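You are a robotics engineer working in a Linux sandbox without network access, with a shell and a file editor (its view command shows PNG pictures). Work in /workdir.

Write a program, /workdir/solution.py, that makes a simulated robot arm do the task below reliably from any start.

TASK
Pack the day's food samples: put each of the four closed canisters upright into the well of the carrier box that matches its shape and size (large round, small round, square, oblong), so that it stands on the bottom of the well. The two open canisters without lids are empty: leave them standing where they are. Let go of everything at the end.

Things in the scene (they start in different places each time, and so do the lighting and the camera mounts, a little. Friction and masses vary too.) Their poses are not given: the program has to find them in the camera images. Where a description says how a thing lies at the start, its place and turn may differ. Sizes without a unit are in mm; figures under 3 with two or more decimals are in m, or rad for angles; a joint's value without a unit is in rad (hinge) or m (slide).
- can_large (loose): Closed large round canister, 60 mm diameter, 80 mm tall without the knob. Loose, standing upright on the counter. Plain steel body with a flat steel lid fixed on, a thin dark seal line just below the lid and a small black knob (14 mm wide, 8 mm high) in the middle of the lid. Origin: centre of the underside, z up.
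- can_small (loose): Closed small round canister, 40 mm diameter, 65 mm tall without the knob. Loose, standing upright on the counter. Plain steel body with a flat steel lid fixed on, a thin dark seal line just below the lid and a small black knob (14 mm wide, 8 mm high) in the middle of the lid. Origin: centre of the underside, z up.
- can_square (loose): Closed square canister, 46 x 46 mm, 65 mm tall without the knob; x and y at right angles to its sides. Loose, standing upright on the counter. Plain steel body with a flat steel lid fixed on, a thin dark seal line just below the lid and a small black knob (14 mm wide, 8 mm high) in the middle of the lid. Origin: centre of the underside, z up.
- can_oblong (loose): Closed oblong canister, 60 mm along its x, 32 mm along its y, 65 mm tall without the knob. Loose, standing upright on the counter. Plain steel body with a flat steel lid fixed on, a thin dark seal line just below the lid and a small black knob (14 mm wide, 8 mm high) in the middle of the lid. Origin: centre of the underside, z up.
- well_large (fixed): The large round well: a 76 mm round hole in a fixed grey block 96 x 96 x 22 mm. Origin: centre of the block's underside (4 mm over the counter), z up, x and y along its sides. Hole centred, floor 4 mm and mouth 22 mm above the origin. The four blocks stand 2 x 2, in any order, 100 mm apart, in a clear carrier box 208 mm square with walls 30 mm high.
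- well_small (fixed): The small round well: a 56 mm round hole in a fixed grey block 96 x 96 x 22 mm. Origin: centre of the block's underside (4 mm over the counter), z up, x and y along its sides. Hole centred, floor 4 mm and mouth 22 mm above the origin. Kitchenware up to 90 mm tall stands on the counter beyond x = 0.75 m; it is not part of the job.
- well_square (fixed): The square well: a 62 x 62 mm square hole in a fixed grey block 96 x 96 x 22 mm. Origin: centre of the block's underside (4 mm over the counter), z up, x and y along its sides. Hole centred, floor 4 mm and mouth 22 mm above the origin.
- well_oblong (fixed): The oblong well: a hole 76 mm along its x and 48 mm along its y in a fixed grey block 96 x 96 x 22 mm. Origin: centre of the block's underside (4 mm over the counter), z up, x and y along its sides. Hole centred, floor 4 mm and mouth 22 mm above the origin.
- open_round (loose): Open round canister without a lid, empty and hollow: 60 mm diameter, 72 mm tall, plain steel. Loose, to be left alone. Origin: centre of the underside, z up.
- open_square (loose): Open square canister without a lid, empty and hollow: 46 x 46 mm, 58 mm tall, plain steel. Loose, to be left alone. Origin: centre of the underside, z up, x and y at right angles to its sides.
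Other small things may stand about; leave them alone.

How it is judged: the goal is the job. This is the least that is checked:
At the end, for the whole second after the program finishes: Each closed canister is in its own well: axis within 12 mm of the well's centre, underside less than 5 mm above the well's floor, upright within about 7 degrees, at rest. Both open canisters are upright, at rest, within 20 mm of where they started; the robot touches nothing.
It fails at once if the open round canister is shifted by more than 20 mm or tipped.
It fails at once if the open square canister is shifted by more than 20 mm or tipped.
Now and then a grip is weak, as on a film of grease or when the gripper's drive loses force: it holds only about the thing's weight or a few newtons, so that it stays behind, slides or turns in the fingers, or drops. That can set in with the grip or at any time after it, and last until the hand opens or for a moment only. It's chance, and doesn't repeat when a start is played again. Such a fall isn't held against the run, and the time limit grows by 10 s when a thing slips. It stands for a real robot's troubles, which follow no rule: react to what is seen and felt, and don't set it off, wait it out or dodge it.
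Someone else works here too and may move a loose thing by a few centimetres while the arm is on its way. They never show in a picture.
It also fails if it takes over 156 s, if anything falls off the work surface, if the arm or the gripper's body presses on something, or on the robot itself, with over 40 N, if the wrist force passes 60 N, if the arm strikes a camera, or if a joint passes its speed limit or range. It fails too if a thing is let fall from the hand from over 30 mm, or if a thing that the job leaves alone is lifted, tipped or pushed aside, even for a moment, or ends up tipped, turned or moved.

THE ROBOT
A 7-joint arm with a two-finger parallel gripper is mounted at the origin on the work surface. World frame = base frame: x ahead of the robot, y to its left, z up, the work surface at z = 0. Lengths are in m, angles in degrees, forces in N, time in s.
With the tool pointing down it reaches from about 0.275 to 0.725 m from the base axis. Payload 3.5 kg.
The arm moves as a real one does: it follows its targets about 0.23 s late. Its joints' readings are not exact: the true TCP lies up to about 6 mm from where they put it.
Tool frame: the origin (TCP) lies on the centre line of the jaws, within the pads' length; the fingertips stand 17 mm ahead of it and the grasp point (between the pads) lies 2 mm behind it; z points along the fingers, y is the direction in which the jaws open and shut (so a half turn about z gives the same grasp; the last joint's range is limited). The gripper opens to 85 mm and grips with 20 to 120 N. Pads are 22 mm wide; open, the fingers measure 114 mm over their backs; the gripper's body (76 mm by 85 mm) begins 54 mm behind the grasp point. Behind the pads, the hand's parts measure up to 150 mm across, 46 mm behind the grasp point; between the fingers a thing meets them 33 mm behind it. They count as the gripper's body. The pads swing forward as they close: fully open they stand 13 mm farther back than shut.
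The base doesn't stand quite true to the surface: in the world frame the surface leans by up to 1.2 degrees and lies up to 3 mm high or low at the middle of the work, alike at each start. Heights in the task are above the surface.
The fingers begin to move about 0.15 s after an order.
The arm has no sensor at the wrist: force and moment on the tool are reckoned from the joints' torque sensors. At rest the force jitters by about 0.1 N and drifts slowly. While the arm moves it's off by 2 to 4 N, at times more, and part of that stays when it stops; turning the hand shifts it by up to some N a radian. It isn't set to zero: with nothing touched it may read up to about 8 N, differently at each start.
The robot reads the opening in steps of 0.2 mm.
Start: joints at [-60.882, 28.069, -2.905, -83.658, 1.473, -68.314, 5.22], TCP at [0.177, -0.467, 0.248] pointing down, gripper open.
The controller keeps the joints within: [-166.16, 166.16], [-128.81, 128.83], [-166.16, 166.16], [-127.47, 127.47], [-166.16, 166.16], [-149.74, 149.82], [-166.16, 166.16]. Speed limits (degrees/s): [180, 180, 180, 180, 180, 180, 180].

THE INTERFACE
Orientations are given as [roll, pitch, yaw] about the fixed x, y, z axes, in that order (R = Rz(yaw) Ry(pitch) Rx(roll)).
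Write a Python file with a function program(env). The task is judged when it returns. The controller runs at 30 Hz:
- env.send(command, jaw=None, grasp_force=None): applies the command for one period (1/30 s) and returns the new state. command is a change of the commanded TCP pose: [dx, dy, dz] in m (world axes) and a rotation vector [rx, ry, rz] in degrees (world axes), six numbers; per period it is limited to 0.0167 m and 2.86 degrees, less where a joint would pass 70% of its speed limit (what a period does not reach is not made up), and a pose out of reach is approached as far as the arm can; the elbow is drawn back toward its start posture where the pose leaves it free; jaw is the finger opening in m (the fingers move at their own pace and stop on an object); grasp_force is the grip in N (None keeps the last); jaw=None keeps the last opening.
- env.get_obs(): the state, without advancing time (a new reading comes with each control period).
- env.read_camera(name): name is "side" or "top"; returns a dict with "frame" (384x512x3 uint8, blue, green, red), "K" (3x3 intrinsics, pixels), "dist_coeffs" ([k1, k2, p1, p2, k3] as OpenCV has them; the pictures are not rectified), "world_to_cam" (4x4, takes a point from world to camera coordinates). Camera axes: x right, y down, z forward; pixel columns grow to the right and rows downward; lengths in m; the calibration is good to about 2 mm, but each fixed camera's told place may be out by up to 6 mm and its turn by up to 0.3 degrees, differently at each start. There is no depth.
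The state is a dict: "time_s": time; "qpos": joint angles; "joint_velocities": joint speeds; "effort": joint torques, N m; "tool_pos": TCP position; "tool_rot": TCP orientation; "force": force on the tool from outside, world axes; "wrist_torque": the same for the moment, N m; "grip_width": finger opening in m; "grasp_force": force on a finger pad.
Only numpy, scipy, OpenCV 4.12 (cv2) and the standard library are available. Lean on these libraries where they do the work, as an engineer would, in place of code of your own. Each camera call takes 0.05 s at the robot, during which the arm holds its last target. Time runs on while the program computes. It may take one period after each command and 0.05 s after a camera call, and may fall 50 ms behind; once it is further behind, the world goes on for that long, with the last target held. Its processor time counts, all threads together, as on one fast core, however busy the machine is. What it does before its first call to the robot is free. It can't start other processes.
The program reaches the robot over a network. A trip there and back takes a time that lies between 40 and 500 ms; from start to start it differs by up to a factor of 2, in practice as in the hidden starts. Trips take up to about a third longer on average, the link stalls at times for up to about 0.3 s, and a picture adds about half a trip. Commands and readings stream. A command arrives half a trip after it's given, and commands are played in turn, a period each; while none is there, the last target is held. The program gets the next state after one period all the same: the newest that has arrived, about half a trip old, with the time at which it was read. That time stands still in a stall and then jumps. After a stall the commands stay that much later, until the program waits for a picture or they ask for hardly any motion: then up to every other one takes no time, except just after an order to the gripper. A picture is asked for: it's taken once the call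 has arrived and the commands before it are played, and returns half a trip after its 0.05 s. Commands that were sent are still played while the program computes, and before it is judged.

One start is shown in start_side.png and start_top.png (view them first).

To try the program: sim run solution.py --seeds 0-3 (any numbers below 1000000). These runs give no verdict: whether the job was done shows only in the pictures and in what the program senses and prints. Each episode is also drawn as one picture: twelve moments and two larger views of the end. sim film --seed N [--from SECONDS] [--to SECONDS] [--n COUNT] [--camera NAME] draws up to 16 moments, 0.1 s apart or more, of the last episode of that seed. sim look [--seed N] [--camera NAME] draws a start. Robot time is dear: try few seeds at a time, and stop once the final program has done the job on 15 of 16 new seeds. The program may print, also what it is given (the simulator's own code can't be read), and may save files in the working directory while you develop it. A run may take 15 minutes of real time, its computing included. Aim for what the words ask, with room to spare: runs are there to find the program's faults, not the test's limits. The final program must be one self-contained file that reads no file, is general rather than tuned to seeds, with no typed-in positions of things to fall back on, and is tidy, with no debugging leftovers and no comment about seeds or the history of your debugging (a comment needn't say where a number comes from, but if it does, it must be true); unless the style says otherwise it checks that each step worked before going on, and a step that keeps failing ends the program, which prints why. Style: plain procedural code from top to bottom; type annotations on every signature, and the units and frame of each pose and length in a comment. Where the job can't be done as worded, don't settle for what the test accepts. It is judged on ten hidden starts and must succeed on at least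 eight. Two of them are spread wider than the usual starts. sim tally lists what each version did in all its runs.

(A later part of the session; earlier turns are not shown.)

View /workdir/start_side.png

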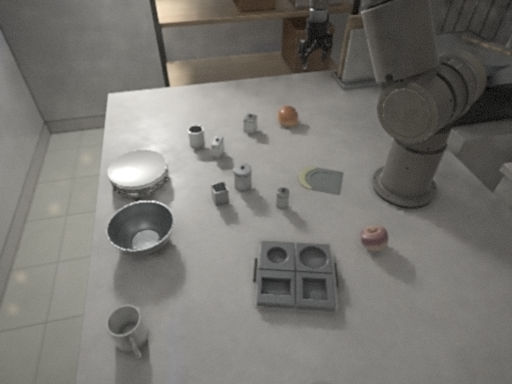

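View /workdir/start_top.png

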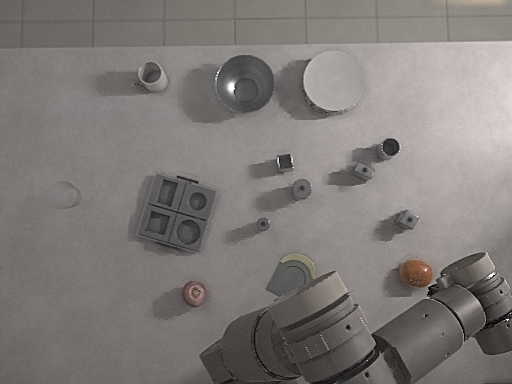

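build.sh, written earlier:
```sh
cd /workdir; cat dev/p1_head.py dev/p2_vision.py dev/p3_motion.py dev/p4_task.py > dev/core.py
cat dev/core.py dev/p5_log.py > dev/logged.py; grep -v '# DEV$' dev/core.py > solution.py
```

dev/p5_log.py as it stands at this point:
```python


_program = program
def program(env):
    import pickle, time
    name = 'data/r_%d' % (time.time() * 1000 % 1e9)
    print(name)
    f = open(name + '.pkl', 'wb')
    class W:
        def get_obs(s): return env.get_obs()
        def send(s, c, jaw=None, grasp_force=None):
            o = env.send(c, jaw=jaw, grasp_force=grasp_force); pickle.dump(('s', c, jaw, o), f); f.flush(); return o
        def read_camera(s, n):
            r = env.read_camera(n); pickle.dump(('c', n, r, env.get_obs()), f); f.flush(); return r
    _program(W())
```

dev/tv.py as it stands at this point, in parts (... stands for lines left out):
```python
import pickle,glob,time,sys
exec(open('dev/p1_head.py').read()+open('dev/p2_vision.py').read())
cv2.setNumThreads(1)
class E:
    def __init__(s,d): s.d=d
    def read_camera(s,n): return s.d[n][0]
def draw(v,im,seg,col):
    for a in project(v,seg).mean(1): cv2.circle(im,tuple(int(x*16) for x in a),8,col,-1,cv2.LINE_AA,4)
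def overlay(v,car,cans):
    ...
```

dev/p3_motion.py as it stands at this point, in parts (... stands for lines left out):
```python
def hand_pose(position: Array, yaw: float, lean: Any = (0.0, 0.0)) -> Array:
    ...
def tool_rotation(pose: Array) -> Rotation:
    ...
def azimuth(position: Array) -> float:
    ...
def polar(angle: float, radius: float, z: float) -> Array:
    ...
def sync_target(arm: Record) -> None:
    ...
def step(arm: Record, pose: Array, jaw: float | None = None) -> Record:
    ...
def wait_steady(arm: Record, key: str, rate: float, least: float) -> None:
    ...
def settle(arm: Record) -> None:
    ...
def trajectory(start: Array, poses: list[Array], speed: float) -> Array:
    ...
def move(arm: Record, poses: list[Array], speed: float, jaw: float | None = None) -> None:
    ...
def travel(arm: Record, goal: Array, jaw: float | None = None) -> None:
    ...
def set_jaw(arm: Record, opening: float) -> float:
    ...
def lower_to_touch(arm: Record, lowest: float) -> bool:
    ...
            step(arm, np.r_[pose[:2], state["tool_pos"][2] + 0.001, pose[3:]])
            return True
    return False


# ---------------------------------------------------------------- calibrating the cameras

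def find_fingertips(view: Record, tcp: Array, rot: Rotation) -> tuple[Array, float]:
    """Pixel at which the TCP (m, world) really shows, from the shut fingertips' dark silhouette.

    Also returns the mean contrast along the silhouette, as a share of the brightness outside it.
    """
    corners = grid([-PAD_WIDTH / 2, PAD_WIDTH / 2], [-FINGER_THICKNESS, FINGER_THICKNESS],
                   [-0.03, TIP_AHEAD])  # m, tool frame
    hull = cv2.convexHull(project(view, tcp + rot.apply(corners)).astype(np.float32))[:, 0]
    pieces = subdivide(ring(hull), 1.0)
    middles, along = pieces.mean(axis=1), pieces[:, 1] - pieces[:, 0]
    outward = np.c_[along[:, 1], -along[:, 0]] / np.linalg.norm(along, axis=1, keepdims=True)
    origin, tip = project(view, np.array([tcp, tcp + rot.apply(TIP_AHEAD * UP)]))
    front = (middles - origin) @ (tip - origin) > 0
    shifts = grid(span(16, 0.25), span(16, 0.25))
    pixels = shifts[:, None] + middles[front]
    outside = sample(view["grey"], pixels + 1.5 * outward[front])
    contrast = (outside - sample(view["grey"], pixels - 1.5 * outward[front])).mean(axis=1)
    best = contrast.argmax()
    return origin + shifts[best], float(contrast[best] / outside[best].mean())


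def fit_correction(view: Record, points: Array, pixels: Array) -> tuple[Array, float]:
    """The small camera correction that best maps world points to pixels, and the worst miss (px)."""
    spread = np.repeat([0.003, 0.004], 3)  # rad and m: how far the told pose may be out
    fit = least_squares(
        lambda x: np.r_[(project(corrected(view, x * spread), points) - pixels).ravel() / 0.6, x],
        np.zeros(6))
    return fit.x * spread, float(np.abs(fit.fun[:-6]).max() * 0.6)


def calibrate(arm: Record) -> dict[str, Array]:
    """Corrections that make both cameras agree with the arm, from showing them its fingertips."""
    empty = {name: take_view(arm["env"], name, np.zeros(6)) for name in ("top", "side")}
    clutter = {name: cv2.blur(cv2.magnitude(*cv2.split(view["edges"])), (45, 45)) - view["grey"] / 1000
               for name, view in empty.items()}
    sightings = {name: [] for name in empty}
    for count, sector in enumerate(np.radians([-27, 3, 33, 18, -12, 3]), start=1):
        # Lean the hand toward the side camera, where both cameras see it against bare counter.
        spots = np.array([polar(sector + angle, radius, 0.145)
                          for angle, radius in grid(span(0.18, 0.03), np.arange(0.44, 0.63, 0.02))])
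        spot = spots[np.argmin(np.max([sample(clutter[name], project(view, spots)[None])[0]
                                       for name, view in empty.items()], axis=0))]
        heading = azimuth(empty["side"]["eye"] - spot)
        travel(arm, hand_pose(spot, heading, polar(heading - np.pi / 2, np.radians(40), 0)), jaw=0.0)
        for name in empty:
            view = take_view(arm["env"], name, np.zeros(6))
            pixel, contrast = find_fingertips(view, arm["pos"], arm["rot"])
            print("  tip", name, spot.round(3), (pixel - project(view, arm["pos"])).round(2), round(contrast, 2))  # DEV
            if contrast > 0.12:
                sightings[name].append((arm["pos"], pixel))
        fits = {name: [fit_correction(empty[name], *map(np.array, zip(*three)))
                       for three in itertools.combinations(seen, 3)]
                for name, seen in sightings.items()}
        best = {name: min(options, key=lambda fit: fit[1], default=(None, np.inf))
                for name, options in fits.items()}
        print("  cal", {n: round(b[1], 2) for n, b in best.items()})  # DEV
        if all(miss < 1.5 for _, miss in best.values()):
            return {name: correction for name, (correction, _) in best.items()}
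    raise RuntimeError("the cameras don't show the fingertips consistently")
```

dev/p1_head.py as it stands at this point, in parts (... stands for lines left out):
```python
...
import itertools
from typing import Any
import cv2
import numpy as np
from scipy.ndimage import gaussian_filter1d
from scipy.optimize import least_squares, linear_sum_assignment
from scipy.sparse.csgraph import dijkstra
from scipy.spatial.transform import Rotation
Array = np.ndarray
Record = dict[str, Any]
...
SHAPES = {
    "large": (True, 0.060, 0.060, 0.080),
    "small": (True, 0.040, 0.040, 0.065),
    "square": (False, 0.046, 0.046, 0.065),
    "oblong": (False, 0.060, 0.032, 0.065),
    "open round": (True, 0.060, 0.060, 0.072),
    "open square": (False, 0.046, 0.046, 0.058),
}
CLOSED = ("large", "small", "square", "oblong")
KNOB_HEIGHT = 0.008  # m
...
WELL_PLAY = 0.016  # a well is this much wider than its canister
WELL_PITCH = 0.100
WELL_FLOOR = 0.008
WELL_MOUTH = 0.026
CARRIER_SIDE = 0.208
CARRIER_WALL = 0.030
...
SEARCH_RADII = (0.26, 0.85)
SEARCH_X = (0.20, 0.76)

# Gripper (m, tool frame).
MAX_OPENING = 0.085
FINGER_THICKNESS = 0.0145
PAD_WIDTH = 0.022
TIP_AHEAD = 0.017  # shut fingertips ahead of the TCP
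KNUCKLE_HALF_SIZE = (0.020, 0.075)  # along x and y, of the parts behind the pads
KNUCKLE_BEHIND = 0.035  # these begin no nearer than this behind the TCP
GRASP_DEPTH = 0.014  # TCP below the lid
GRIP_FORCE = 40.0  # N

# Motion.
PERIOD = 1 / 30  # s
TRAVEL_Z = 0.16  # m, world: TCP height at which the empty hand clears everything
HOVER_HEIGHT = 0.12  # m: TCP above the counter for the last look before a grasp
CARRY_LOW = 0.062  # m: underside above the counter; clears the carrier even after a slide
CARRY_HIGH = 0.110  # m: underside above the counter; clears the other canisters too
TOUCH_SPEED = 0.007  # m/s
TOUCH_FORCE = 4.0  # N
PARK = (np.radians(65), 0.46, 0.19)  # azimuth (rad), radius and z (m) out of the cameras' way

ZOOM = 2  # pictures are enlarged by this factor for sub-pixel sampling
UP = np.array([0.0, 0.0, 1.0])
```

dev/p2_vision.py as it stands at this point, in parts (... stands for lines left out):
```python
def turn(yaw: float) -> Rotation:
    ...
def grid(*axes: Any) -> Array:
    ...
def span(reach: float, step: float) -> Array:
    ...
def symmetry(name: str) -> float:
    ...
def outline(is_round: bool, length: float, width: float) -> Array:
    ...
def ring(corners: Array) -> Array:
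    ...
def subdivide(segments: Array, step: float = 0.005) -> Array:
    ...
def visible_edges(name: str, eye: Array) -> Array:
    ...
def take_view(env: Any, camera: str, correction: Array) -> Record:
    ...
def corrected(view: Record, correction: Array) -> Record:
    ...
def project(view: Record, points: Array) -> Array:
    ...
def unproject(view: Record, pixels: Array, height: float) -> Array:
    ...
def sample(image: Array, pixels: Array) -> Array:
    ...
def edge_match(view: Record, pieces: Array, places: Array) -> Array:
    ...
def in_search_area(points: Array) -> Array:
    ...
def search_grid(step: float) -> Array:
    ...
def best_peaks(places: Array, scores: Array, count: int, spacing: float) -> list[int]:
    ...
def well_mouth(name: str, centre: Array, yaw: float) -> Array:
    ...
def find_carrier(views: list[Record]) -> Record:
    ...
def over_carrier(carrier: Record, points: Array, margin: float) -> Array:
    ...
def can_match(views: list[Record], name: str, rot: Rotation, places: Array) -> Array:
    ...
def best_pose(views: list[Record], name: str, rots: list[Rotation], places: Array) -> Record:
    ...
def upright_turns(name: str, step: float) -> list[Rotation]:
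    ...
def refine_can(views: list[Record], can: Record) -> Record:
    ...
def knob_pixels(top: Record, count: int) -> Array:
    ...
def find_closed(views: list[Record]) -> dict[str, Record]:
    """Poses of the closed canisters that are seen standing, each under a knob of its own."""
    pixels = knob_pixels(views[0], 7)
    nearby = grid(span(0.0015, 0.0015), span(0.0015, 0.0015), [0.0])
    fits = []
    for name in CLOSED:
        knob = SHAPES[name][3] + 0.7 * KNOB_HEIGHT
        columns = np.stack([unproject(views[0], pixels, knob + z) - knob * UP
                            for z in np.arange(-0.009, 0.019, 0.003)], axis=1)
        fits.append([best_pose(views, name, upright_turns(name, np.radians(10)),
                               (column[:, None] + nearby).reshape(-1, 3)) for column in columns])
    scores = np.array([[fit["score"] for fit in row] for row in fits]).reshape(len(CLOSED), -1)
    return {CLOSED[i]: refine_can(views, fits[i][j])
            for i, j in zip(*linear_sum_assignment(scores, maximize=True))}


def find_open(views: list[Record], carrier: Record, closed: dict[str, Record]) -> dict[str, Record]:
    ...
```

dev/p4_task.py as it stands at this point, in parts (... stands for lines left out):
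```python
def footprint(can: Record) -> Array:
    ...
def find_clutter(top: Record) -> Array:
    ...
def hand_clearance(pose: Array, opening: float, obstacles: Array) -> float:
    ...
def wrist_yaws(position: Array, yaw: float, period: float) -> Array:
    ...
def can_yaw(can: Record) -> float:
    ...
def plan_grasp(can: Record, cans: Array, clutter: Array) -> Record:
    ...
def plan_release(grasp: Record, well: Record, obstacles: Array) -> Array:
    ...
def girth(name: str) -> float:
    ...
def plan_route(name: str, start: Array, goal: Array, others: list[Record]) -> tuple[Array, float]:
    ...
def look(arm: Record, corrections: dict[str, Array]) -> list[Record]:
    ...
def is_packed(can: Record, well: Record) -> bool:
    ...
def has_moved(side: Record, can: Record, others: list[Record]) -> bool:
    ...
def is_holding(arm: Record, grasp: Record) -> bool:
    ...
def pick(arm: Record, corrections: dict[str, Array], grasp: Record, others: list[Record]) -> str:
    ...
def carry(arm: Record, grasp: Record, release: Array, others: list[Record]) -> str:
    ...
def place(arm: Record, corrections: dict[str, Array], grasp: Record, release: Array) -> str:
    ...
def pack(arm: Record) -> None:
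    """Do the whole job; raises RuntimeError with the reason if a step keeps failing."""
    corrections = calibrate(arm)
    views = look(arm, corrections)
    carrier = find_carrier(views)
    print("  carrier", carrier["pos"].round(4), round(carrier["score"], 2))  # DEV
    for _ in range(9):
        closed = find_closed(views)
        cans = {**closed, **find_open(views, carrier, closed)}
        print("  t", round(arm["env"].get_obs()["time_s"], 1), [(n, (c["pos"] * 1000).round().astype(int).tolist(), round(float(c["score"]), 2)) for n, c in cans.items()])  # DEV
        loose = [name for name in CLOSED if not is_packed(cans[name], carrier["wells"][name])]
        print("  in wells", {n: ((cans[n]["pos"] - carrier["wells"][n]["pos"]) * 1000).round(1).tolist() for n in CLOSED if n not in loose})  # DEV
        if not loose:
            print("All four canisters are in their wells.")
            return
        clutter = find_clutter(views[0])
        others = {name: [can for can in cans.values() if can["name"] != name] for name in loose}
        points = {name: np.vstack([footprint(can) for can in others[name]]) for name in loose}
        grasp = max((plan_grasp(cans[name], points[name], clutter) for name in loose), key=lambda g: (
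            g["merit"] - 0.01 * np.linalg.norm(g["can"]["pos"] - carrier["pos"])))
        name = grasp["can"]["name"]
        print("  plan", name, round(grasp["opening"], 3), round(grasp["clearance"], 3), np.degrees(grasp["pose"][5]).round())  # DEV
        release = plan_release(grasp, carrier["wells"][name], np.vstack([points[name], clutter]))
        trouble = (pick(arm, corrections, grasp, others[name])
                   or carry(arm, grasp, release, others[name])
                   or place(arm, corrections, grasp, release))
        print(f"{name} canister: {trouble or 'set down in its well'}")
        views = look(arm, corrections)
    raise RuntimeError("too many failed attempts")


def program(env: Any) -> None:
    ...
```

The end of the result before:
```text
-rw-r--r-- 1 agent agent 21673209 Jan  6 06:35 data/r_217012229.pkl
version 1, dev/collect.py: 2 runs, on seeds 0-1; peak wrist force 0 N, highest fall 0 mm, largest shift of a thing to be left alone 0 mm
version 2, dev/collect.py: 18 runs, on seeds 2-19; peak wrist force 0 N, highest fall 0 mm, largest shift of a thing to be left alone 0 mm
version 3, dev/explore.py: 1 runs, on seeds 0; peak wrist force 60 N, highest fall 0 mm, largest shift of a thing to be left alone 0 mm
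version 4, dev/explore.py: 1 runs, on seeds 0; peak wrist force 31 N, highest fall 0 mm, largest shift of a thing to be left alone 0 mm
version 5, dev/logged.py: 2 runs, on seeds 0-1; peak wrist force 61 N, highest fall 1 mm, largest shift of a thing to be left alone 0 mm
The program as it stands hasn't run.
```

```bash
cd /workdir; rm data/r_*; python3 - <<'E'
s=open('dev/p5_log.py').read()
s=s.replace("    name = 'data/r_%d' % (time.time() * 1000 % 1e9)\n","    import zlib\n    name = 'data/r_%05d_%04d' % (zlib.crc32(env.get_obs()['effort'].tobytes()) % 100000, time.time() % 1e4)\n")
open('dev/p5_log.py','w').write(s)
E
cat dev/p1_head.py dev/p2_vision.py dev/p3_motion.py > dev/cal.py; cat >> dev/cal.py <<'E'
def program(env):
    state = env.get_obs()
    arm = {"env": env, "state": state, "pose": hand_pose(state["tool_pos"], np.radians(state["tool_rot"][2]))}
    sync_target(arm)
    for n in ('top','side'): env.read_camera(n)
    for spot,hs in (([.42,-.33,.145],[(75,40),(-15,40),(-105,40),(-15,0)]),([.66,-.03,.145],[(0,40),(0,0),(80,40)]),([.45,.0,.145],[(80,40),(80,0),(0,40),(-80,40)]),([.58,.42,.145],[(-40,40),(30,40),(30,0),(110,40)])):
        for h,l in hs:
            h=np.radians(h)
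            travel(arm, hand_pose(np.array(spot), h, polar(h - np.pi / 2, np.radians(l), 0)), jaw=0.0)
            for n in ('top','side'): env.read_camera(n)
            print(spot,round(np.degrees(h)),l,arm['state']['qpos'].round(),arm['state']['time_s'])
E
cat dev/p5_log.py >> dev/cal.py; sim run dev/cal.py --seeds 0
cat > dev/lg.py <<'E'
import pickle
def load(p):
    out=[]
    with open(p,'rb') as f:
        while True:
            try: out.append(pickle.load(f))
            except Exception: return out
class E:
    def __init__(s,r): s.r=r
    def read_camera(s,n): return s.r[2]
E
cat > dev/tc.py <<'E'
import glob,sys;sys.path.insert(0,'dev')
from lg import *
exec(open('dev/p1_head.py').read()+open('dev/p2_vision.py').read()+open('dev/p3_motion.py').read())
L=[r for r in load(sys.argv[1]) if r[0]=='c'][2:]
for cam in('top','side'):
    ims=[]
    for r in L:
        if r[1]!=cam: continue
        v=take_view(E(r),cam,np.zeros(6));p=r[3]['tool_pos'];R=Rotation.from_euler('xyz',r[3]['tool_rot'],degrees=True)
        px,c=find_fingertips(v,p,R);o=project(v,p)
        print(cam,p.round(2),R.apply(UP).round(2),(px-o).round(2),round(c,2))
        im=cv2.convertScaleAbs(cv2.resize(cv2.getRectSubPix(v['colour'],(71,71),tuple(px)),None,fx=5,fy=5,interpolation=cv2.INTER_CUBIC),alpha=1.5)
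        cs=grid([-.011,.011],[-.0145,.0145],[-.02,.017]);h=cv2.convexHull(((project(v,p+R.apply(cs))-o)*5+177).astype(np.int32));cv2.polylines(im,[h],True,(0,0,255),1);ims.append(im)
    ims+= [ims[0]*0]*(-len(ims)%5)
    cv2.imwrite(f'pics/c_{cam}.png',np.vstack([np.hstack(ims[i:i+5]) for i in range(0,len(ims),5)]))
E
cp data/r_*.pkl data/cal0.pkl; python3 dev/tc.py data/cal0.pkl
```

View /workdir/pics/c_top.png

View /workdir/pics/c_side.png

```text
seed 0: ran (55.58 s)
  peaks (forces smoothed over 0.04 s; joint_speed as a share of its limit): {'wrist_N': 1.57, 'joint_speed': 0.68}
  printed:
    data/r_45289_7380
    [0.42, -0.33, 0.145] 75 40 [ -69.   51.   33.  -66.   10.  -88. -119.] 4.6167
    [0.42, -0.33, 0.145] -15 40 [ -58.   26.    5. -115.   76.  -22. -107.] 8.2917
    [0.42, -0.33, 0.145] -105 40 [ 18.  75. -55. -86.  19. -38.  81.] 12.2667
    [0.42, -0.33, 0.145] -15 0 [-33.  38.   1. -86.  -1. -56. -17.] 15.8
    [0.66, -0.03, 0.145] 0 40 [   5.   37.   -3. -104.   17.    1.  -14.] 18.875
    [0.66, -0.03, 0.145] 0 0 [  1.  54.   4. -53.  -3. -73.   4.] 21.5083
    [0.66, -0.03, 0.145] 80 40 [-34.  53.  33. -61.  15. -73. -96.] 24.9083
    [0.45, 0.0, 0.145] 80 40 [ -35.   34.   17. -101.   35.  -60. -122.] 27.65
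    [0.45, 0.0, 0.145] 80 0 [  10.   30.   -4. -101.    3.  -49.  -75.] 30.45
    [0.45, 0.0, 0.145] 0 40 [   6.   21.  -13. -125.   93.   -8. -104.] 36.0583
    [0.45, 0.0, 0.145] -80 40 [ 59.  65. -48. -95.  10. -43.  92.] 41.125
    [0.58, 0.42, 0.145] -40 40 [ 62.  71. -18. -47. -23. -68.  99.] 44.2667
    [0.58, 0.42, 0.145] 30 40 [ 53.  47. -14. -97. -15.   1.  29.] 47.6667
    [0.58, 0.42, 0.145] 30 0 [ 34.  59.  20. -40. -18. -82.  17.] 50.1
    [0.58, 0.42, 0.145] 110 40 [  4.  55.  39. -57.   9. -69. -86.] 53.5
seed 0 drawn, picture: /workdir/pics/film_25_0.png
1 run
top [ 0.42 -0.33  0.15] [ 0.17  0.63 -0.76] [ 2.25 -0.75] 0.57
top [ 0.42 -0.33  0.14] [ 0.62 -0.17 -0.77] [-2.5 -0.5] 0.33
top [ 0.42 -0.33  0.14] [-0.15 -0.63 -0.76] [-8.25 -2.75] 0.47
top [ 0.42 -0.33  0.15] [ 0.  0. -1.] [-15.25 -12.25] 0.37
top [ 0.66 -0.03  0.14] [ 0.64 -0.   -0.77] [-3.75  3.5 ] 0.46
top [ 0.66 -0.03  0.15] [-0.  0. -1.] [-15.75  -6.25] 0.67
top [ 0.66 -0.03  0.14] [ 0.11  0.63 -0.77] [ 2.25 -1.  ] 0.46
top [0.45 0.   0.14] [ 0.11  0.63 -0.77] [ 2.   -0.25] 0.56
top [ 0.45 -0.    0.15] [ 0. -0. -1.] [13.75 -6.5 ] 0.4
top [0.45 0.   0.14] [ 0.57  0.   -0.82] [-3.75  4.25] 0.46
top [ 0.45 -0.    0.15] [ 0.14 -0.59 -0.79] [-6.75  1.  ] 0.39
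top [0.58 0.42 0.15] [ 0.49 -0.38 -0.79] [-5.75 -2.25] 0.38
top [0.58 0.42 0.14] [ 0.54  0.33 -0.78] [0.  3.5] 0.42
top [0.58 0.42 0.14] [ 0.01  0.01 -1.  ] [  0.75 -12.  ] 0.54
top [0.58 0.42 0.14] [-0.22  0.6  -0.77] [ 2.25 -3.5 ] 0.48
side [ 0.42 -0.33  0.15] [ 0.17  0.63 -0.76] [ 2.   -0.75] 0.33
side [ 0.42 -0.33  0.15] [ 0.62 -0.17 -0.77] [1.5 0.5] 0.3
side [ 0.42 -0.33  0.14] [-0.15 -0.63 -0.76] [16. -6.] 0.15
side [ 0.42 -0.33  0.15] [ 0.  0. -1.] [ 2.25 -0.75] 0.4
side [ 0.66 -0.03  0.14] [ 0.64 -0.   -0.77] [ 3.5  -0.25] 0.26
side [ 0.66 -0.03  0.15] [-0.  0. -1.] [ 2.25 -1.5 ] 0.32
side [ 0.66 -0.03  0.14] [ 0.11  0.63 -0.77] [ 2.75 -1.  ] 0.3
side [0.45 0.   0.14] [ 0.11  0.63 -0.77] [-16.    10.75] 0.32
side [ 0.45 -0.    0.15] [ 0. -0. -1.] [ 5.  -2.5] 0.31
side [0.45 0.   0.14] [ 0.57  0.   -0.82] [ 5.   -2.25] 0.24
side [ 0.45 -0.    0.15] [ 0.14 -0.59 -0.79] [12.   -3.75] 0.65
side [0.58 0.42 0.15] [ 0.49 -0.38 -0.79] [ 9.25 -3.  ] 0.24
side [0.58 0.42 0.14] [ 0.54  0.33 -0.78] [ 7.5 -6.5] 0.27
side [0.58 0.42 0.14] [ 0.01  0.01 -1.  ] [ 8.25 -5.75] 0.29
side [0.58 0.42 0.14] [-0.22  0.6  -0.77] [ 6.25 -6.75] 0.29
```

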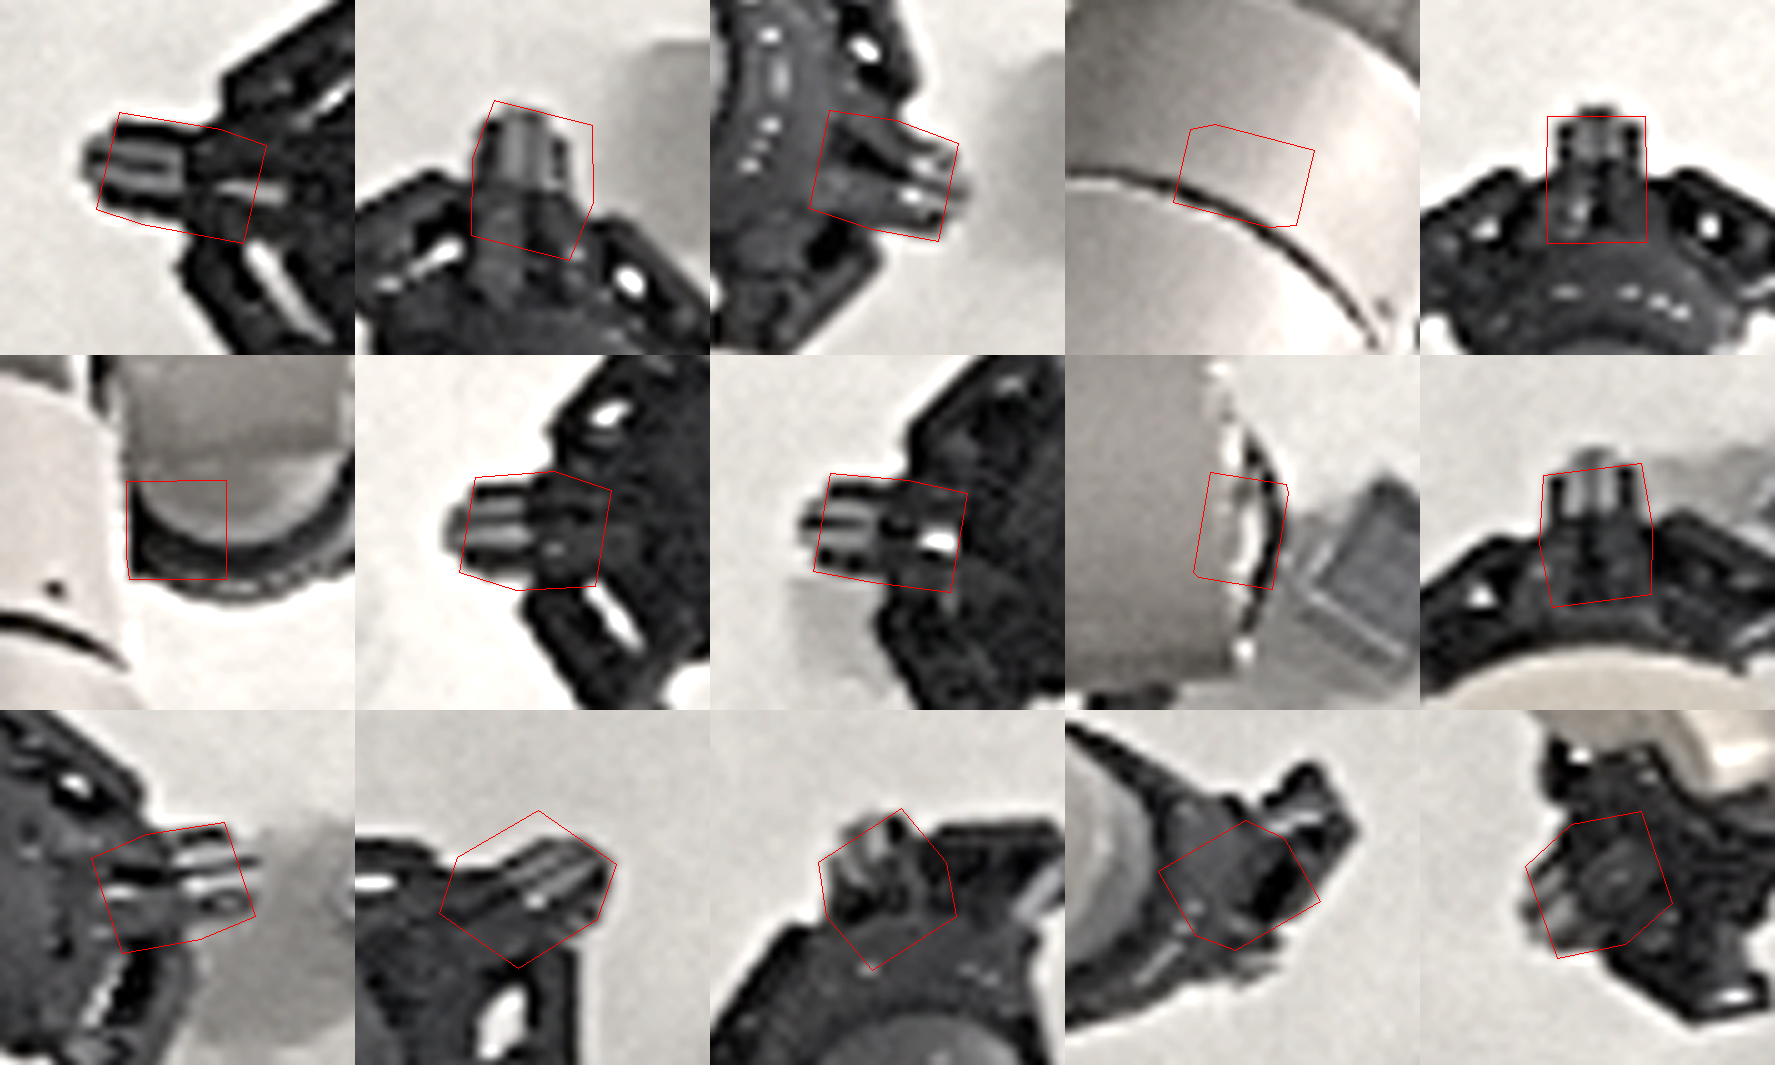

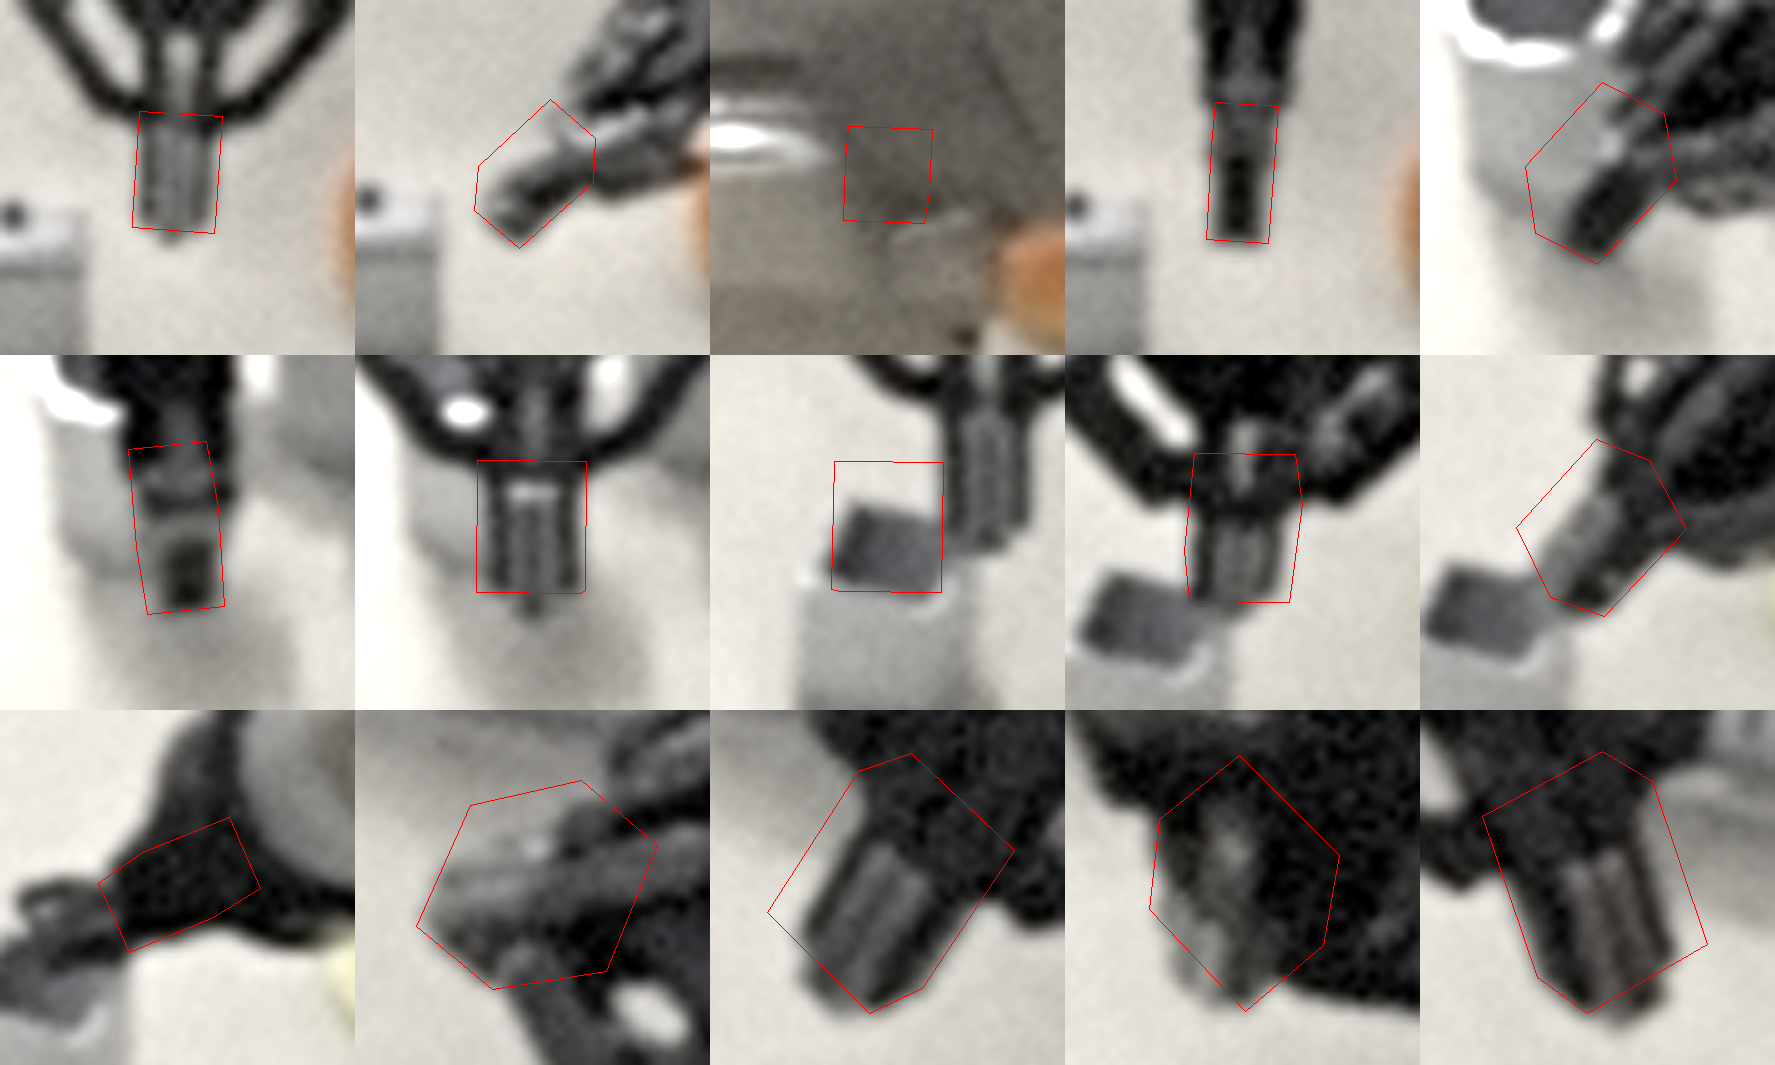

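```bash
cd /workdir; cat > dev/tc2.py <<'E'
import glob,sys;sys.path.insert(0,'dev')
from lg import *
exec(open('dev/p1_head.py').read()+open('dev/p2_vision.py').read()+open('dev/p3_motion.py').read())
from scipy.optimize import minimize
A=[r for r in load('data/cal0.pkl') if r[0]=='c']
bg={r[1]:take_view(E(r),r[1],np.zeros(6)) for r in A[:2]}
good={'top':[0,1,2,4,6,7,9,10,12,14],'side':[0,3,5,6,7,8,12,14]}
D=[]
for cam in good:
    L=[r for r in A[2:] if r[1]==cam]
    for i in good[cam]:
        r=L[i];v=take_view(E(r),cam,np.zeros(6));v['ratio']=np.minimum(v['grey']/(bg[cam]['grey']+1),1.0)
        D.append((cam,v,r[3]['tool_pos'],Rotation.from_euler('xyz',r[3]['tool_rot'],degrees=True)))
def corners(q): 
    px,py,pz,bx,by,bz=np.array(q)*1e-3
    return np.vstack([grid([-px,px],[-py,py],[-.03,pz]),grid([-bx,bx],[-by,by],[-.03,bz])])
def fit(v,tcp,rot,q,c0=(0,0),reach=16,st=.25):
    hull = cv2.convexHull(project(v, tcp + rot.apply(corners(q))).astype(np.float32))[:, 0]
    pieces = subdivide(ring(hull), 1.0)
    middles, along = pieces.mean(axis=1), pieces[:, 1] - pieces[:, 0]
    w=np.linalg.norm(along, axis=1)
    outward = np.c_[along[:, 1], -along[:, 0]] / w[:,None]
    origin, tip = project(v, np.array([tcp, tcp + rot.apply(TIP_AHEAD * UP)]))
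    front = (middles - origin) @ (tip - origin) > 0
    shifts = grid(span(reach, st), span(reach, st))+c0
    pixels = shifts[:, None] + middles[front]
    c=(sample(v["ratio"], pixels + 1.2 * outward[front]) - sample(v["ratio"], pixels - 1.2 * outward[front]))@w[front]/w[front].sum()
    return shifts[c.argmax()],c.max()
q=[11,7,17,7,13,14]
c0=[fit(*d[1:],q)[0] for d in D]
f=lambda x:-np.mean([fit(*d[1:],[x[0],x[1],17,*x[2:]],c,2.5)[1] for d,c in zip(D,c0)])
x0=np.array([11,7,7,13,14.]);r=minimize(f,x0,method='Nelder-Mead',options=dict(initial_simplex=np.vstack([x0,x0-1.5*np.eye(5)]),maxfev=200));print(r.x,r.fun,f(x0))
for q in (q,[r.x[0],r.x[1],17,*r.x[2:]]):
  print(q)
  for d in D:
    s,c=fit(*d[1:],q);print(d[0],d[2].round(2),d[3].apply(UP).round(2),s,round(c,2))
E
python3 dev/tc2.py
```

```text
[ 8.92020858  3.09969518  5.71473624 12.61660439  9.94112687] -0.45245136772371697 -0.4047948622423328
[11, 7, 17, 7, 13, 14]
top [ 0.42 -0.33  0.15] [ 0.17  0.63 -0.76] [-0.5 -1.5] 0.61
top [ 0.42 -0.33  0.14] [ 0.62 -0.17 -0.77] [-5.   -0.25] 0.49
top [ 0.42 -0.33  0.14] [-0.15 -0.63 -0.76] [-6. -2.] 0.44
top [ 0.66 -0.03  0.14] [ 0.64 -0.   -0.77] [-3.5  2. ] 0.59
top [ 0.66 -0.03  0.14] [ 0.11  0.63 -0.77] [-0.75 -1.5 ] 0.59
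top [0.45 0.   0.14] [ 0.11  0.63 -0.77] [-0.5 -0.5] 0.56
top [0.45 0.   0.14] [ 0.57  0.   -0.82] [-4.25  1.75] 0.48
top [ 0.45 -0.    0.15] [ 0.14 -0.59 -0.79] [-4.5 -0.5] 0.35
top [0.58 0.42 0.14] [ 0.54  0.33 -0.78] [-1.25  1.5 ] 0.41
top [0.58 0.42 0.14] [-0.22  0.6  -0.77] [-0.75 -2.25] 0.42
side [ 0.42 -0.33  0.15] [ 0.17  0.63 -0.76] [1.75 0.  ] 0.3
side [ 0.42 -0.33  0.15] [ 0.  0. -1.] [2.   1.25] 0.29
side [ 0.66 -0.03  0.15] [-0.  0. -1.] [1.25 1.  ] 0.21
side [ 0.66 -0.03  0.14] [ 0.11  0.63 -0.77] [ 3.25 -0.5 ] 0.26
side [0.45 0.   0.14] [ 0.11  0.63 -0.77] [3.5 0. ] 0.3
side [ 0.45 -0.    0.15] [ 0. -0. -1.] [ 4.  -1.5] 0.36
side [0.58 0.42 0.14] [ 0.54  0.33 -0.78] [ 9.25 -3.25] 0.3
side [0.58 0.42 0.14] [-0.22  0.6  -0.77] [ 5. -2.] 0.3
[np.float64(8.92020858318397), np.float64(3.0996951808548054), 17, np.float64(5.714736238860473), np.float64(12.616604390182047), np.float64(9.941126874880313)]
top [ 0.42 -0.33  0.15] [ 0.17  0.63 -0.76] [-3.25 -2.  ] 0.71
top [ 0.42 -0.33  0.14] [ 0.62 -0.17 -0.77] [-5.   -2.25] 0.58
top [ 0.42 -0.33  0.14] [-0.15 -0.63 -0.76] [-3.75 -1.25] 0.45
top [ 0.66 -0.03  0.14] [ 0.64 -0.   -0.77] [-3.25  0.25] 0.68
top [ 0.66 -0.03  0.14] [ 0.11  0.63 -0.77] [-3.  -1.5] 0.66
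top [0.45 0.   0.14] [ 0.11  0.63 -0.77] [-3.   -0.75] 0.62
top [0.45 0.   0.14] [ 0.57  0.   -0.82] [-4.5  -0.75] 0.56
top [ 0.45 -0.    0.15] [ 0.14 -0.59 -0.79] [-2.25 -1.  ] 0.34
top [0.58 0.42 0.14] [ 0.54  0.33 -0.78] [-2.  -0.5] 0.46
top [0.58 0.42 0.14] [-0.22  0.6  -0.77] [-2.5  -1.25] 0.46
side [ 0.42 -0.33  0.15] [ 0.17  0.63 -0.76] [1.5  1.75] 0.32
side [ 0.42 -0.33  0.15] [ 0.  0. -1.] [1.75 2.75] 0.35
side [ 0.66 -0.03  0.15] [-0.  0. -1.] [3.75 2.75] 0.31
side [ 0.66 -0.03  0.14] [ 0.11  0.63 -0.77] [3.5 3.5] 0.28
side [0.45 0.   0.14] [ 0.11  0.63 -0.77] [4.   2.75] 0.34
side [ 0.45 -0.    0.15] [ 0. -0. -1.] [4.   1.25] 0.36
side [0.58 0.42 0.14] [ 0.54  0.33 -0.78] [6.25 0.5 ] 0.36
side [0.58 0.42 0.14] [-0.22  0.6  -0.77] [6.25 1.  ] 0.38
```

```bash
cd /workdir; python3 - <<'E'
import re
s=open('dev/p3_motion.py').read()
a=s.index('def find_fingertips');b=s.index('def fit_correction')
s=s[:a]+'''def find_fingertips(view: Record, empty: Record, tcp: Array, rot: Rotation) -> tuple[Array, float]:
    """Pixel at which the TCP (m, world) really shows, from the shut fingertips' dark silhouette.

    `empty` is the same view without the hand. Also returns the silhouette's contrast (0 to 1).
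    """
    corners = np.vstack([grid([-x, x], [-y, y], [-0.03, z]) for x, y, z in TIP_BOXES])  # m, tool frame
    hull = cv2.convexHull(project(view, tcp + rot.apply(corners)).astype(np.float32))[:, 0]
    pieces = subdivide(ring(hull), 1.0)
    origin, tip = project(view, np.array([tcp, tcp + rot.apply(TIP_AHEAD * UP)]))
    pieces = pieces[(pieces.mean(axis=1) - origin) @ (tip - origin) > 0]
    along = pieces[:, 1] - pieces[:, 0]
    outward = np.c_[along[:, 1], -along[:, 0]] / np.linalg.norm(along, axis=1, keepdims=True)
    light = np.minimum(view["grey"] / (empty["grey"] + 1), 1.0)
    shifts = grid(span(18, 0.25), span(18, 0.25))
    pixels = shifts[:, None] + pieces.mean(axis=1)
    contrast = (sample(light, pixels + 1.2 * outward) - sample(light, pixels - 1.2 * outward)).mean(axis=1)
    return origin + shifts[contrast.argmax()], float(contrast.max())


'''+s[b:]
s=s.replace('find_fingertips(view, arm["pos"]','find_fingertips(view, empty[name], arm["pos"]')
s=s.replace('''        travel(arm, hand_pose(spot, heading, polar(heading - np.pi / 2, np.radians(40), 0)), jaw=0.0)
''','''        ray = spot - empty["top"]["eye"]
        lean = np.radians(38) + np.arctan2(ray @ polar(heading, 1, 0), -ray[2])
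        travel(arm, hand_pose(spot, heading, polar(heading - np.pi / 2, lean, 0)), jaw=0.0)
''').replace('[-27, 3, 33, 18, -12, 3]','[-30, 0, 30, 15, -15, -30]').replace('span(0.18, 0.03)','span(0.15, 0.03)').replace("for count, sector in enumerate(np.radians([-30, 0, 30, 15, -15, -30]), start=1):","for sector in np.radians([-30, 0, 30, 15, -15, -30]):").replace('contrast > 0.12','contrast > 0.15')
open('dev/p3_motion.py','w').write(s)
s=open('dev/p1_head.py').read()
s=s.replace('KNUCKLE_HALF_SIZE =','''# Two boxes whose hull is the shut fingertips' outline: half x, half y and reach ahead of the TCP.
TIP_BOXES = ((0.009, 0.0035, TIP_AHEAD), (0.006, 0.0126, 0.010))
KNUCKLE_HALF_SIZE =''').replace('radians(65), 0.46','radians(70), 0.46')
open('dev/p1_head.py','w').write(s)
s=open('dev/p2_vision.py').read()
s=s.replace('knob_pixels(views[0], 7)','knob_pixels(views[0], 10)').replace('np.arange(-0.009, 0.019, 0.003)','np.arange(-0.012, 0.034, 0.004)')
open('dev/p2_vision.py','w').write(s)
s=open('dev/p4_task.py').read()
s=s.replace('''        loose = [name''','''        if min(c["score"] for c in closed.values()) < 0.35:
            raise RuntimeError("lost one")
        loose = [name''')
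s=s.replace('''carrier["wells"][n]["pos"]) * 1000)''','''carrier["wells"][n]["pos"] - WELL_FLOOR * UP) * 1000)''')
open('dev/p4_task.py','w').write(s)
E
rm data/r_*; sh dev/build.sh; sim run dev/logged.py --seeds 1-4 | grep -v 'route\|cal {.*inf'
```

```text
seed 1: ran (110.0 s, 2.91 s of it while the program computed)
  peaks (forces smoothed over 0.04 s; joint_speed as a share of its limit): {'wrist_N': 18.43, 'joint_speed': 0.62}
  printed:
    data/r_45435_7621
      tip top [ 0.458 -0.322  0.145] [-9.5  3.5] 0.6
      tip side [ 0.458 -0.322  0.145] [1.5 0.5] 0.3
      tip top [0.613 0.093 0.145] [-8.75  6.  ] 0.64
      tip side [0.613 0.093 0.145] [3.5 1.5] 0.29
      tip top [0.577 0.226 0.145] [-7.5  6.5] 0.55
      tip side [0.577 0.226 0.145] [4.5 1.5] 0.3
      cal {'top': 0.54, 'side': 0.52}
      carrier [0.485 0.317 0.004] 0.63
      t 14.2 [('large', [700, -117, -7], 0.74), ('small', [360, -434, -6], 0.71), ('square', [509, -270, -8], 0.59), ('oblong', [543, -173, -5], 0.6), ('open round', [423, -73, 2], 0.61), ('open square', [609, -359, -5], 0.53)]
      in wells {}
      plan large 0.084 0.12 0.0
      moved? large 0.53 0.37
      grip 0.0589 44.4
      touch True -3.6
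    large canister: set down in its well
      t 36.8 [('large', [462, 250, 9], 0.72), ('small', [360, -434, -6], 0.71), ('square', [509, -270, -8], 0.59), ('oblong', [543, -173, -5], 0.58), ('open round', [423, -73, 2], 0.6), ('open square', [609, -359, -5], 0.53)]
      in wells {'large': [0.8, -0.6, -2.5]}
      plan oblong 0.056 0.051 -105.0
      moved? oblong 0.53 0.27
      moved? square 0.41 0.27
      moved? open round 0.63 0.38
      grip 0.0315 41.3
      touch True -1.5
    oblong canister: set down in its well
      t 59.7 [('large', [462, 250, 9], 0.73), ('small', [360, -434, -6], 0.72), ('square', [509, -271, -8], 0.61), ('oblong', [513, 383, 9], 0.6), ('open round', [423, -73, 2], 0.6), ('open square', [609, -359, -5], 0.53)]
      in wells {'large': [0.8, -0.6, -2.5], 'oblong': [4.5, -0.7, -3.0]}
      plan square 0.07 0.058 10.0
      moved? square 0.53 0.25
      moved? open square 0.59 0.43
      grip 0.0456 42.6
      touch True -5.4
    square canister: set down in its well
      t 83.2 [('large', [462, 250, 9], 0.74), ('small', [360, -433, -5], 0.71), ('square', [420, 338, 11], 0.62), ('oblong', [513, 383, 9], 0.6), ('open round', [423, -73, 2], 0.6), ('open square', [610, -360, -6], 0.53)]
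      in wells {'large': [0.8, -0.6, -2.5], 'square': [2.2, -2.6, -1.5], 'oblong': [4.5, -0.7, -3.0]}
      plan small 0.064 0.185 -50.0
      moved? small 0.73 0.46
      grip 0.0388 41.5
      touch True -1.4
    small canister: set down in its well
      t 108.6 [('large', [462, 250, 9], 0.72), ('small', [553, 292, 10], 0.67), ('square', [420, 338, 11], 0.6), ('oblong', [513, 383, 9], 0.62), ('open round', [423, -73, 2], 0.6), ('open square', [609, -359, -5], 0.53)]
      in wells {'large': [0.8, -0.6, -2.5], 'small': [1.6, -2.0, -2.5], 'square': [2.2, -2.6, -1.5], 'oblong': [4.4, -0.7, -3.0]}
    All four canisters are in their wells.
seed 2: ran (101.62 s, 2.71 s of it while the program computed)
  peaks (forces smoothed over 0.04 s; joint_speed as a share of its limit): {'wrist_N': 22.69, 'joint_speed': 0.7}; upsets: ['can_large was moved 19 mm at 6.1 s']
  printed:
    data/r_75029_7621
      tip top [ 0.438 -0.349  0.145] [-2.25 -4.75] 0.64
      tip side [ 0.438 -0.349  0.145] [-3.75  4.5 ] 0.34
      tip top [ 0.44  -0.013  0.145] [-2.5  -2.75] 0.64
      tip side [ 0.44  -0.013  0.145] [-2.25  5.25] 0.31
      tip top [0.432 0.324 0.145] [-2.5 -1. ] 0.72
      tip side [0.432 0.324 0.145] [-0.5   6.25] 0.3
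      cal {'top': 0.58, 'side': 0.72}
      carrier [ 0.513  0.135 -0.001] 0.62
      t 16.5 [('large', [504, -74, -2], 0.61), ('small', [506, -470, -6], 0.55), ('square', [405, -293, -4], 0.44), ('oblong', [577, -116, -4], 0.47), ('open round', [633, -211, -12], 0.44), ('open square', [482, -211, -3], 0.33)]
      in wells {}
      plan large 0.084 0.031 -10.0
      moved? large 0.65 0.33
      moved? oblong 0.59 0.2
      moved? open square 0.34 0.22
      grip 0.0588 45.3
      touch True 19.3
    large canister: set down in its well
      t 34.2 [('large', [483, 198, 8], 0.82), ('small', [506, -470, -6], 0.57), ('square', [405, -293, -4], 0.44), ('oblong', [577, -115, -4], 0.48), ('open round', [632, -211, -12], 0.43), ('open square', [481, -211, -5], 0.38)]
      in wells {'large': [-3.9, -2.3, 1.0]}
      plan oblong 0.056 0.036 18.0
      moved? oblong 0.37 0.23
      moved? open round 0.42 0.33
      moved? open square 0.38 0.27
      grip 0.032 40.0
      touch True 0.7
    oblong canister: set down in its well
      t 55.2 [('large', [482, 198, 8], 0.8), ('small', [506, -470, -6], 0.57), ('square', [406, -290, -3], 0.44), ('oblong', [447, 108, 7], 0.66), ('open round', [633, -211, -12], 0.45), ('open square', [481, -211, -5], 0.37)]
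      in wells {'large': [-4.9, -2.3, 1.0], 'oblong': [-0.3, -1.2, -0.5]}
      plan square 0.07 0.036 -45.0
      moved? square 0.52 0.21
      moved? open square 0.41 0.26
      grip 0.0465 41.0
      touch True 1.9
    square canister: set down in its well
      t 77.1 [('large', [483, 198, 8], 0.81), ('small', [506, -470, -6], 0.57), ('square', [582, 157, 5], 0.67), ('oblong', [447, 108, 7], 0.66), ('open round', [632, -211, -12], 0.44), ('open square', [481, -212, -5], 0.37)]
      in wells {'large': [-4.4, -2.3, 1.0], 'square': [3.2, -4.1, -2.0], 'oblong': [-0.3, -1.2, -0.5]}
      plan small 0.064 0.186 -40.0
      moved? small 0.67 0.34
      grip 0.039 41.3
      touch True 1.4
    small canister: set down in its well
      t 100.3 [('large', [483, 198, 6], 0.81), ('small', [539, 69, 7], 0.77), ('square', [582, 157, 5], 0.7), ('oblong', [447, 108, 7], 0.66), ('open round', [633, -211, -12], 0.44), ('open square', [481, -211, -5], 0.38)]
      in wells {'large': [-4.4, -2.3, -0.5], 'small': [-0.1, -0.7, -0.5], 'square': [3.2, -4.1, -2.0], 'oblong': [-0.3, -1.2, -0.5]}
    All four canisters are in their wells.
seed 3: ran (108.81 s, 2.89 s of it while the program computed)
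  peaks (forces smoothed over 0.04 s; joint_speed as a share of its limit): {'wrist_N': 20.24, 'joint_speed': 0.7}; upsets: ['can_large was moved 25 mm at 2.5 s']
  printed:
    data/r_54956_7621
      tip top [ 0.406 -0.324  0.145] [ 1.5  -0.25] 0.73
      tip side [ 0.406 -0.324  0.145] [ 1.5  -1.75] 0.33
      tip top [0.439 0.026 0.145] [1.25 2.  ] 0.68
      tip side [0.439 0.026 0.145] [3.5 0. ] 0.31
      tip top [0.36  0.287 0.145] [1.75 3.5 ] 0.72
      tip side [0.36  0.287 0.145] [5.25 0.5 ] 0.35
      cal {'top': 0.62, 'side': 0.6}
      carrier [0.5225 0.2215 0.    ] 0.67
      t 18.2 [('large', [513, -244, -6], 0.73), ('small', [655, -256, -4], 0.59), ('square', [559, -62, -4], 0.67), ('oblong', [491, -358, -6], 0.45), ('open round', [418, -263, -3], 0.47), ('open square', [651, -77, -10], 0.41)]
      in wells {}
      plan square 0.07 0.05 -17.0
      moved? square 0.47 0.32
      moved? open square 0.4 0.25
      grip 0.0455 44.9
      touch True 3.0
    square canister: set down in its well
      t 39.0 [('large', [513, -244, -6], 0.71), ('small', [655, -256, -4], 0.6), ('square', [563, 272, 5], 0.73), ('oblong', [492, -359, -7], 0.44), ('open round', [418, -263, -3], 0.48), ('open square', [651, -77, -10], 0.41)]
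      in wells {'square': [-4.6, -3.5, -3.0]}
      plan large 0.084 0.026 -20.0
      moved? large 0.42 0.36
      moved? small 0.57 0.34
      moved? oblong 0.24 0.27
      moved? open round 0.54 0.44
      grip 0.0588 45.2
      touch True -0.6
    large canister: set down in its well
      t 61.1 [('large', [577, 174, 6], 0.85), ('small', [655, -256, -4], 0.59), ('square', [563, 272, 5], 0.71), ('oblong', [491, -358, -6], 0.52), ('open round', [419, -264, -5], 0.47), ('open square', [651, -77, -10], 0.4)]
      in wells {'large': [0.6, -1.5, -1.5], 'square': [-4.6, -3.5, -3.0]}
      plan small 0.064 0.098 -20.0
      moved? small 0.6 0.39
      grip 0.039 41.1
      touch True 3.4
    small canister: set down in its well
      t 83.2 [('large', [578, 174, 6], 0.84), ('small', [478, 165, 7], 0.75), ('square', [563, 272, 5], 0.72), ('oblong', [491, -358, -6], 0.53), ('open round', [418, -263, -3], 0.47), ('open square', [651, -77, -10], 0.41)]
      in wells {'large': [1.6, -1.5, -1.5], 'small': [0.7, -2.5, -1.5], 'square': [-4.6, -3.5, -3.0]}
      plan oblong 0.056 0.044 -122.0
      moved? oblong 0.48 0.32
      moved? open round 0.5 0.38
      grip 0.0315 41.2
      touch True 1.3
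    oblong canister: set down in its well
      t 107.4 [('large', [577, 174, 6], 0.85), ('small', [478, 165, 7], 0.76), ('square', [563, 272, 5], 0.71), ('oblong', [472, 264, 7], 0.72), ('open round', [418, -263, -3], 0.48), ('open square', [651, -77, -10], 0.41)]
      in wells {'large': [0.6, -1.5, -1.5], 'small': [0.7, -2.5, -1.5], 'square': [-4.6, -3.5, -3.0], 'oblong': [3.5, -2.6, -1.5]}
    All four canisters are in their wells.
seed 4: ran (122.73 s, 3.09 s of it while the program computed)
  peaks (forces smoothed over 0.04 s; joint_speed as a share of its limit): {'wrist_N': 22.84, 'joint_speed': 0.69}
  printed:
    data/r_33047_7622
      tip top [ 0.453 -0.362  0.145] [-2.5  4. ] 0.61
      tip side [ 0.453 -0.362  0.145] [-0.5  2.5] 0.26
      tip top [0.573 0.087 0.145] [-1.   5.5] 0.69
      tip side [0.573 0.087 0.145] [2.75 2.75] 0.31
      tip top [0.344 0.274 0.145] [-0.75  5.5 ] 0.6
      tip side [0.344 0.274 0.145] [3. 0.] 0.3
      cal {'top': 0.44, 'side': 0.71}
      carrier [0.482  0.2375 0.001 ] 0.61
      t 18.4 [('large', [378, -397, -7], 0.67), ('small', [464, -287, -7], 0.65), ('square', [620, -46, -4], 0.64), ('oblong', [663, -206, -7], 0.62), ('open round', [610, -359, -12], 0.45), ('open square', [437, -145, 3], 0.43)]
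      in wells {}
      plan square 0.07 0.085 38.0
      moved? square 0.64 0.2
      grip 0.0458 42.2
    square canister: it slipped out of the fingers
      t 30.8 [('large', [378, -397, -5], 0.67), ('small', [464, -287, -5], 0.64), ('square', [651, -44, -6], 0.67), ('oblong', [663, -207, -7], 0.62), ('open round', [610, -358, -10], 0.46), ('open square', [437, -145, 2], 0.44)]
      in wells {}
      plan square 0.07 0.081 -18.0
      moved? square 0.44 0.24
      grip 0.0461 41.8
      touch True -2.5
    square canister: set down in its well
      t 51.9 [('large', [378, -397, -6], 0.68), ('small', [464, -287, -7], 0.64), ('square', [509, 169, 7], 0.68), ('oblong', [663, -207, -7], 0.62), ('open round', [611, -359, -12], 0.45), ('open square', [437, -145, 2], 0.44)]
      in wells {'square': [1.6, -2.5, -2.5]}
      plan small 0.064 0.033 -30.0
      moved? small 0.56 0.35
      moved? large 0.61 0.47
      moved? open square 0.4 0.23
      grip 0.039 41.0
      touch True 2.8
    small canister: set down in its well
      t 74.0 [('large', [378, -397, -6], 0.68), ('small', [418, 209, 8], 0.75), ('square', [509, 169, 7], 0.69), ('oblong', [663, -206, -7], 0.63), ('open round', [610, -358, -10], 0.45), ('open square', [437, -145, 2], 0.44)]
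      in wells {'small': [2.0, -2.8, -1.0], 'square': [1.6, -2.5, -2.5]}
      plan large 0.084 0.151 -50.0
      moved? large 0.64 0.53
      grip 0.0589 45.3
      touch True 0.8
    large canister: set down in its well
      t 97.9 [('large', [459, 300, 8], 0.84), ('small', [417, 208, 8], 0.72), ('square', [509, 169, 7], 0.68), ('oblong', [663, -206, -7], 0.62), ('open round', [611, -359, -12], 0.45), ('open square', [437, -145, 3], 0.44)]
      in wells {'large': [2.0, -3.4, -1.0], 'small': [1.5, -3.8, -1.0], 'square': [1.6, -2.5, -2.5]}
      plan oblong 0.084 0.079 15.0
      moved? oblong 0.45 0.27
      grip 0.0594 45.7
      touch True -2.0
    oblong canister: set down in its well
      t 121.4 [('large', [459, 300, 8], 0.84), ('small', [417, 208, 8], 0.71), ('square', [509, 169, 7], 0.69), ('oblong', [549, 260, 7], 0.75), ('open round', [611, -359, -12], 0.46), ('open square', [437, -145, 2], 0.43)]
      in wells {'large': [2.0, -3.3, -1.0], 'small': [1.5, -3.8, -1.0], 'square': [1.6, -2.5, -2.5], 'oblong': [1.1, -2.6, -2.5]}
    All four canisters are in their wells.
seed 1 drawn, picture: /workdir/pics/film_29_1.png
seed 2 drawn, picture: /workdir/pics/film_29_2.png
seed 3 drawn, picture: /workdir/pics/film_29_3.png
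seed 4 drawn, picture: /workdir/pics/film_29_4.png
4 run
```

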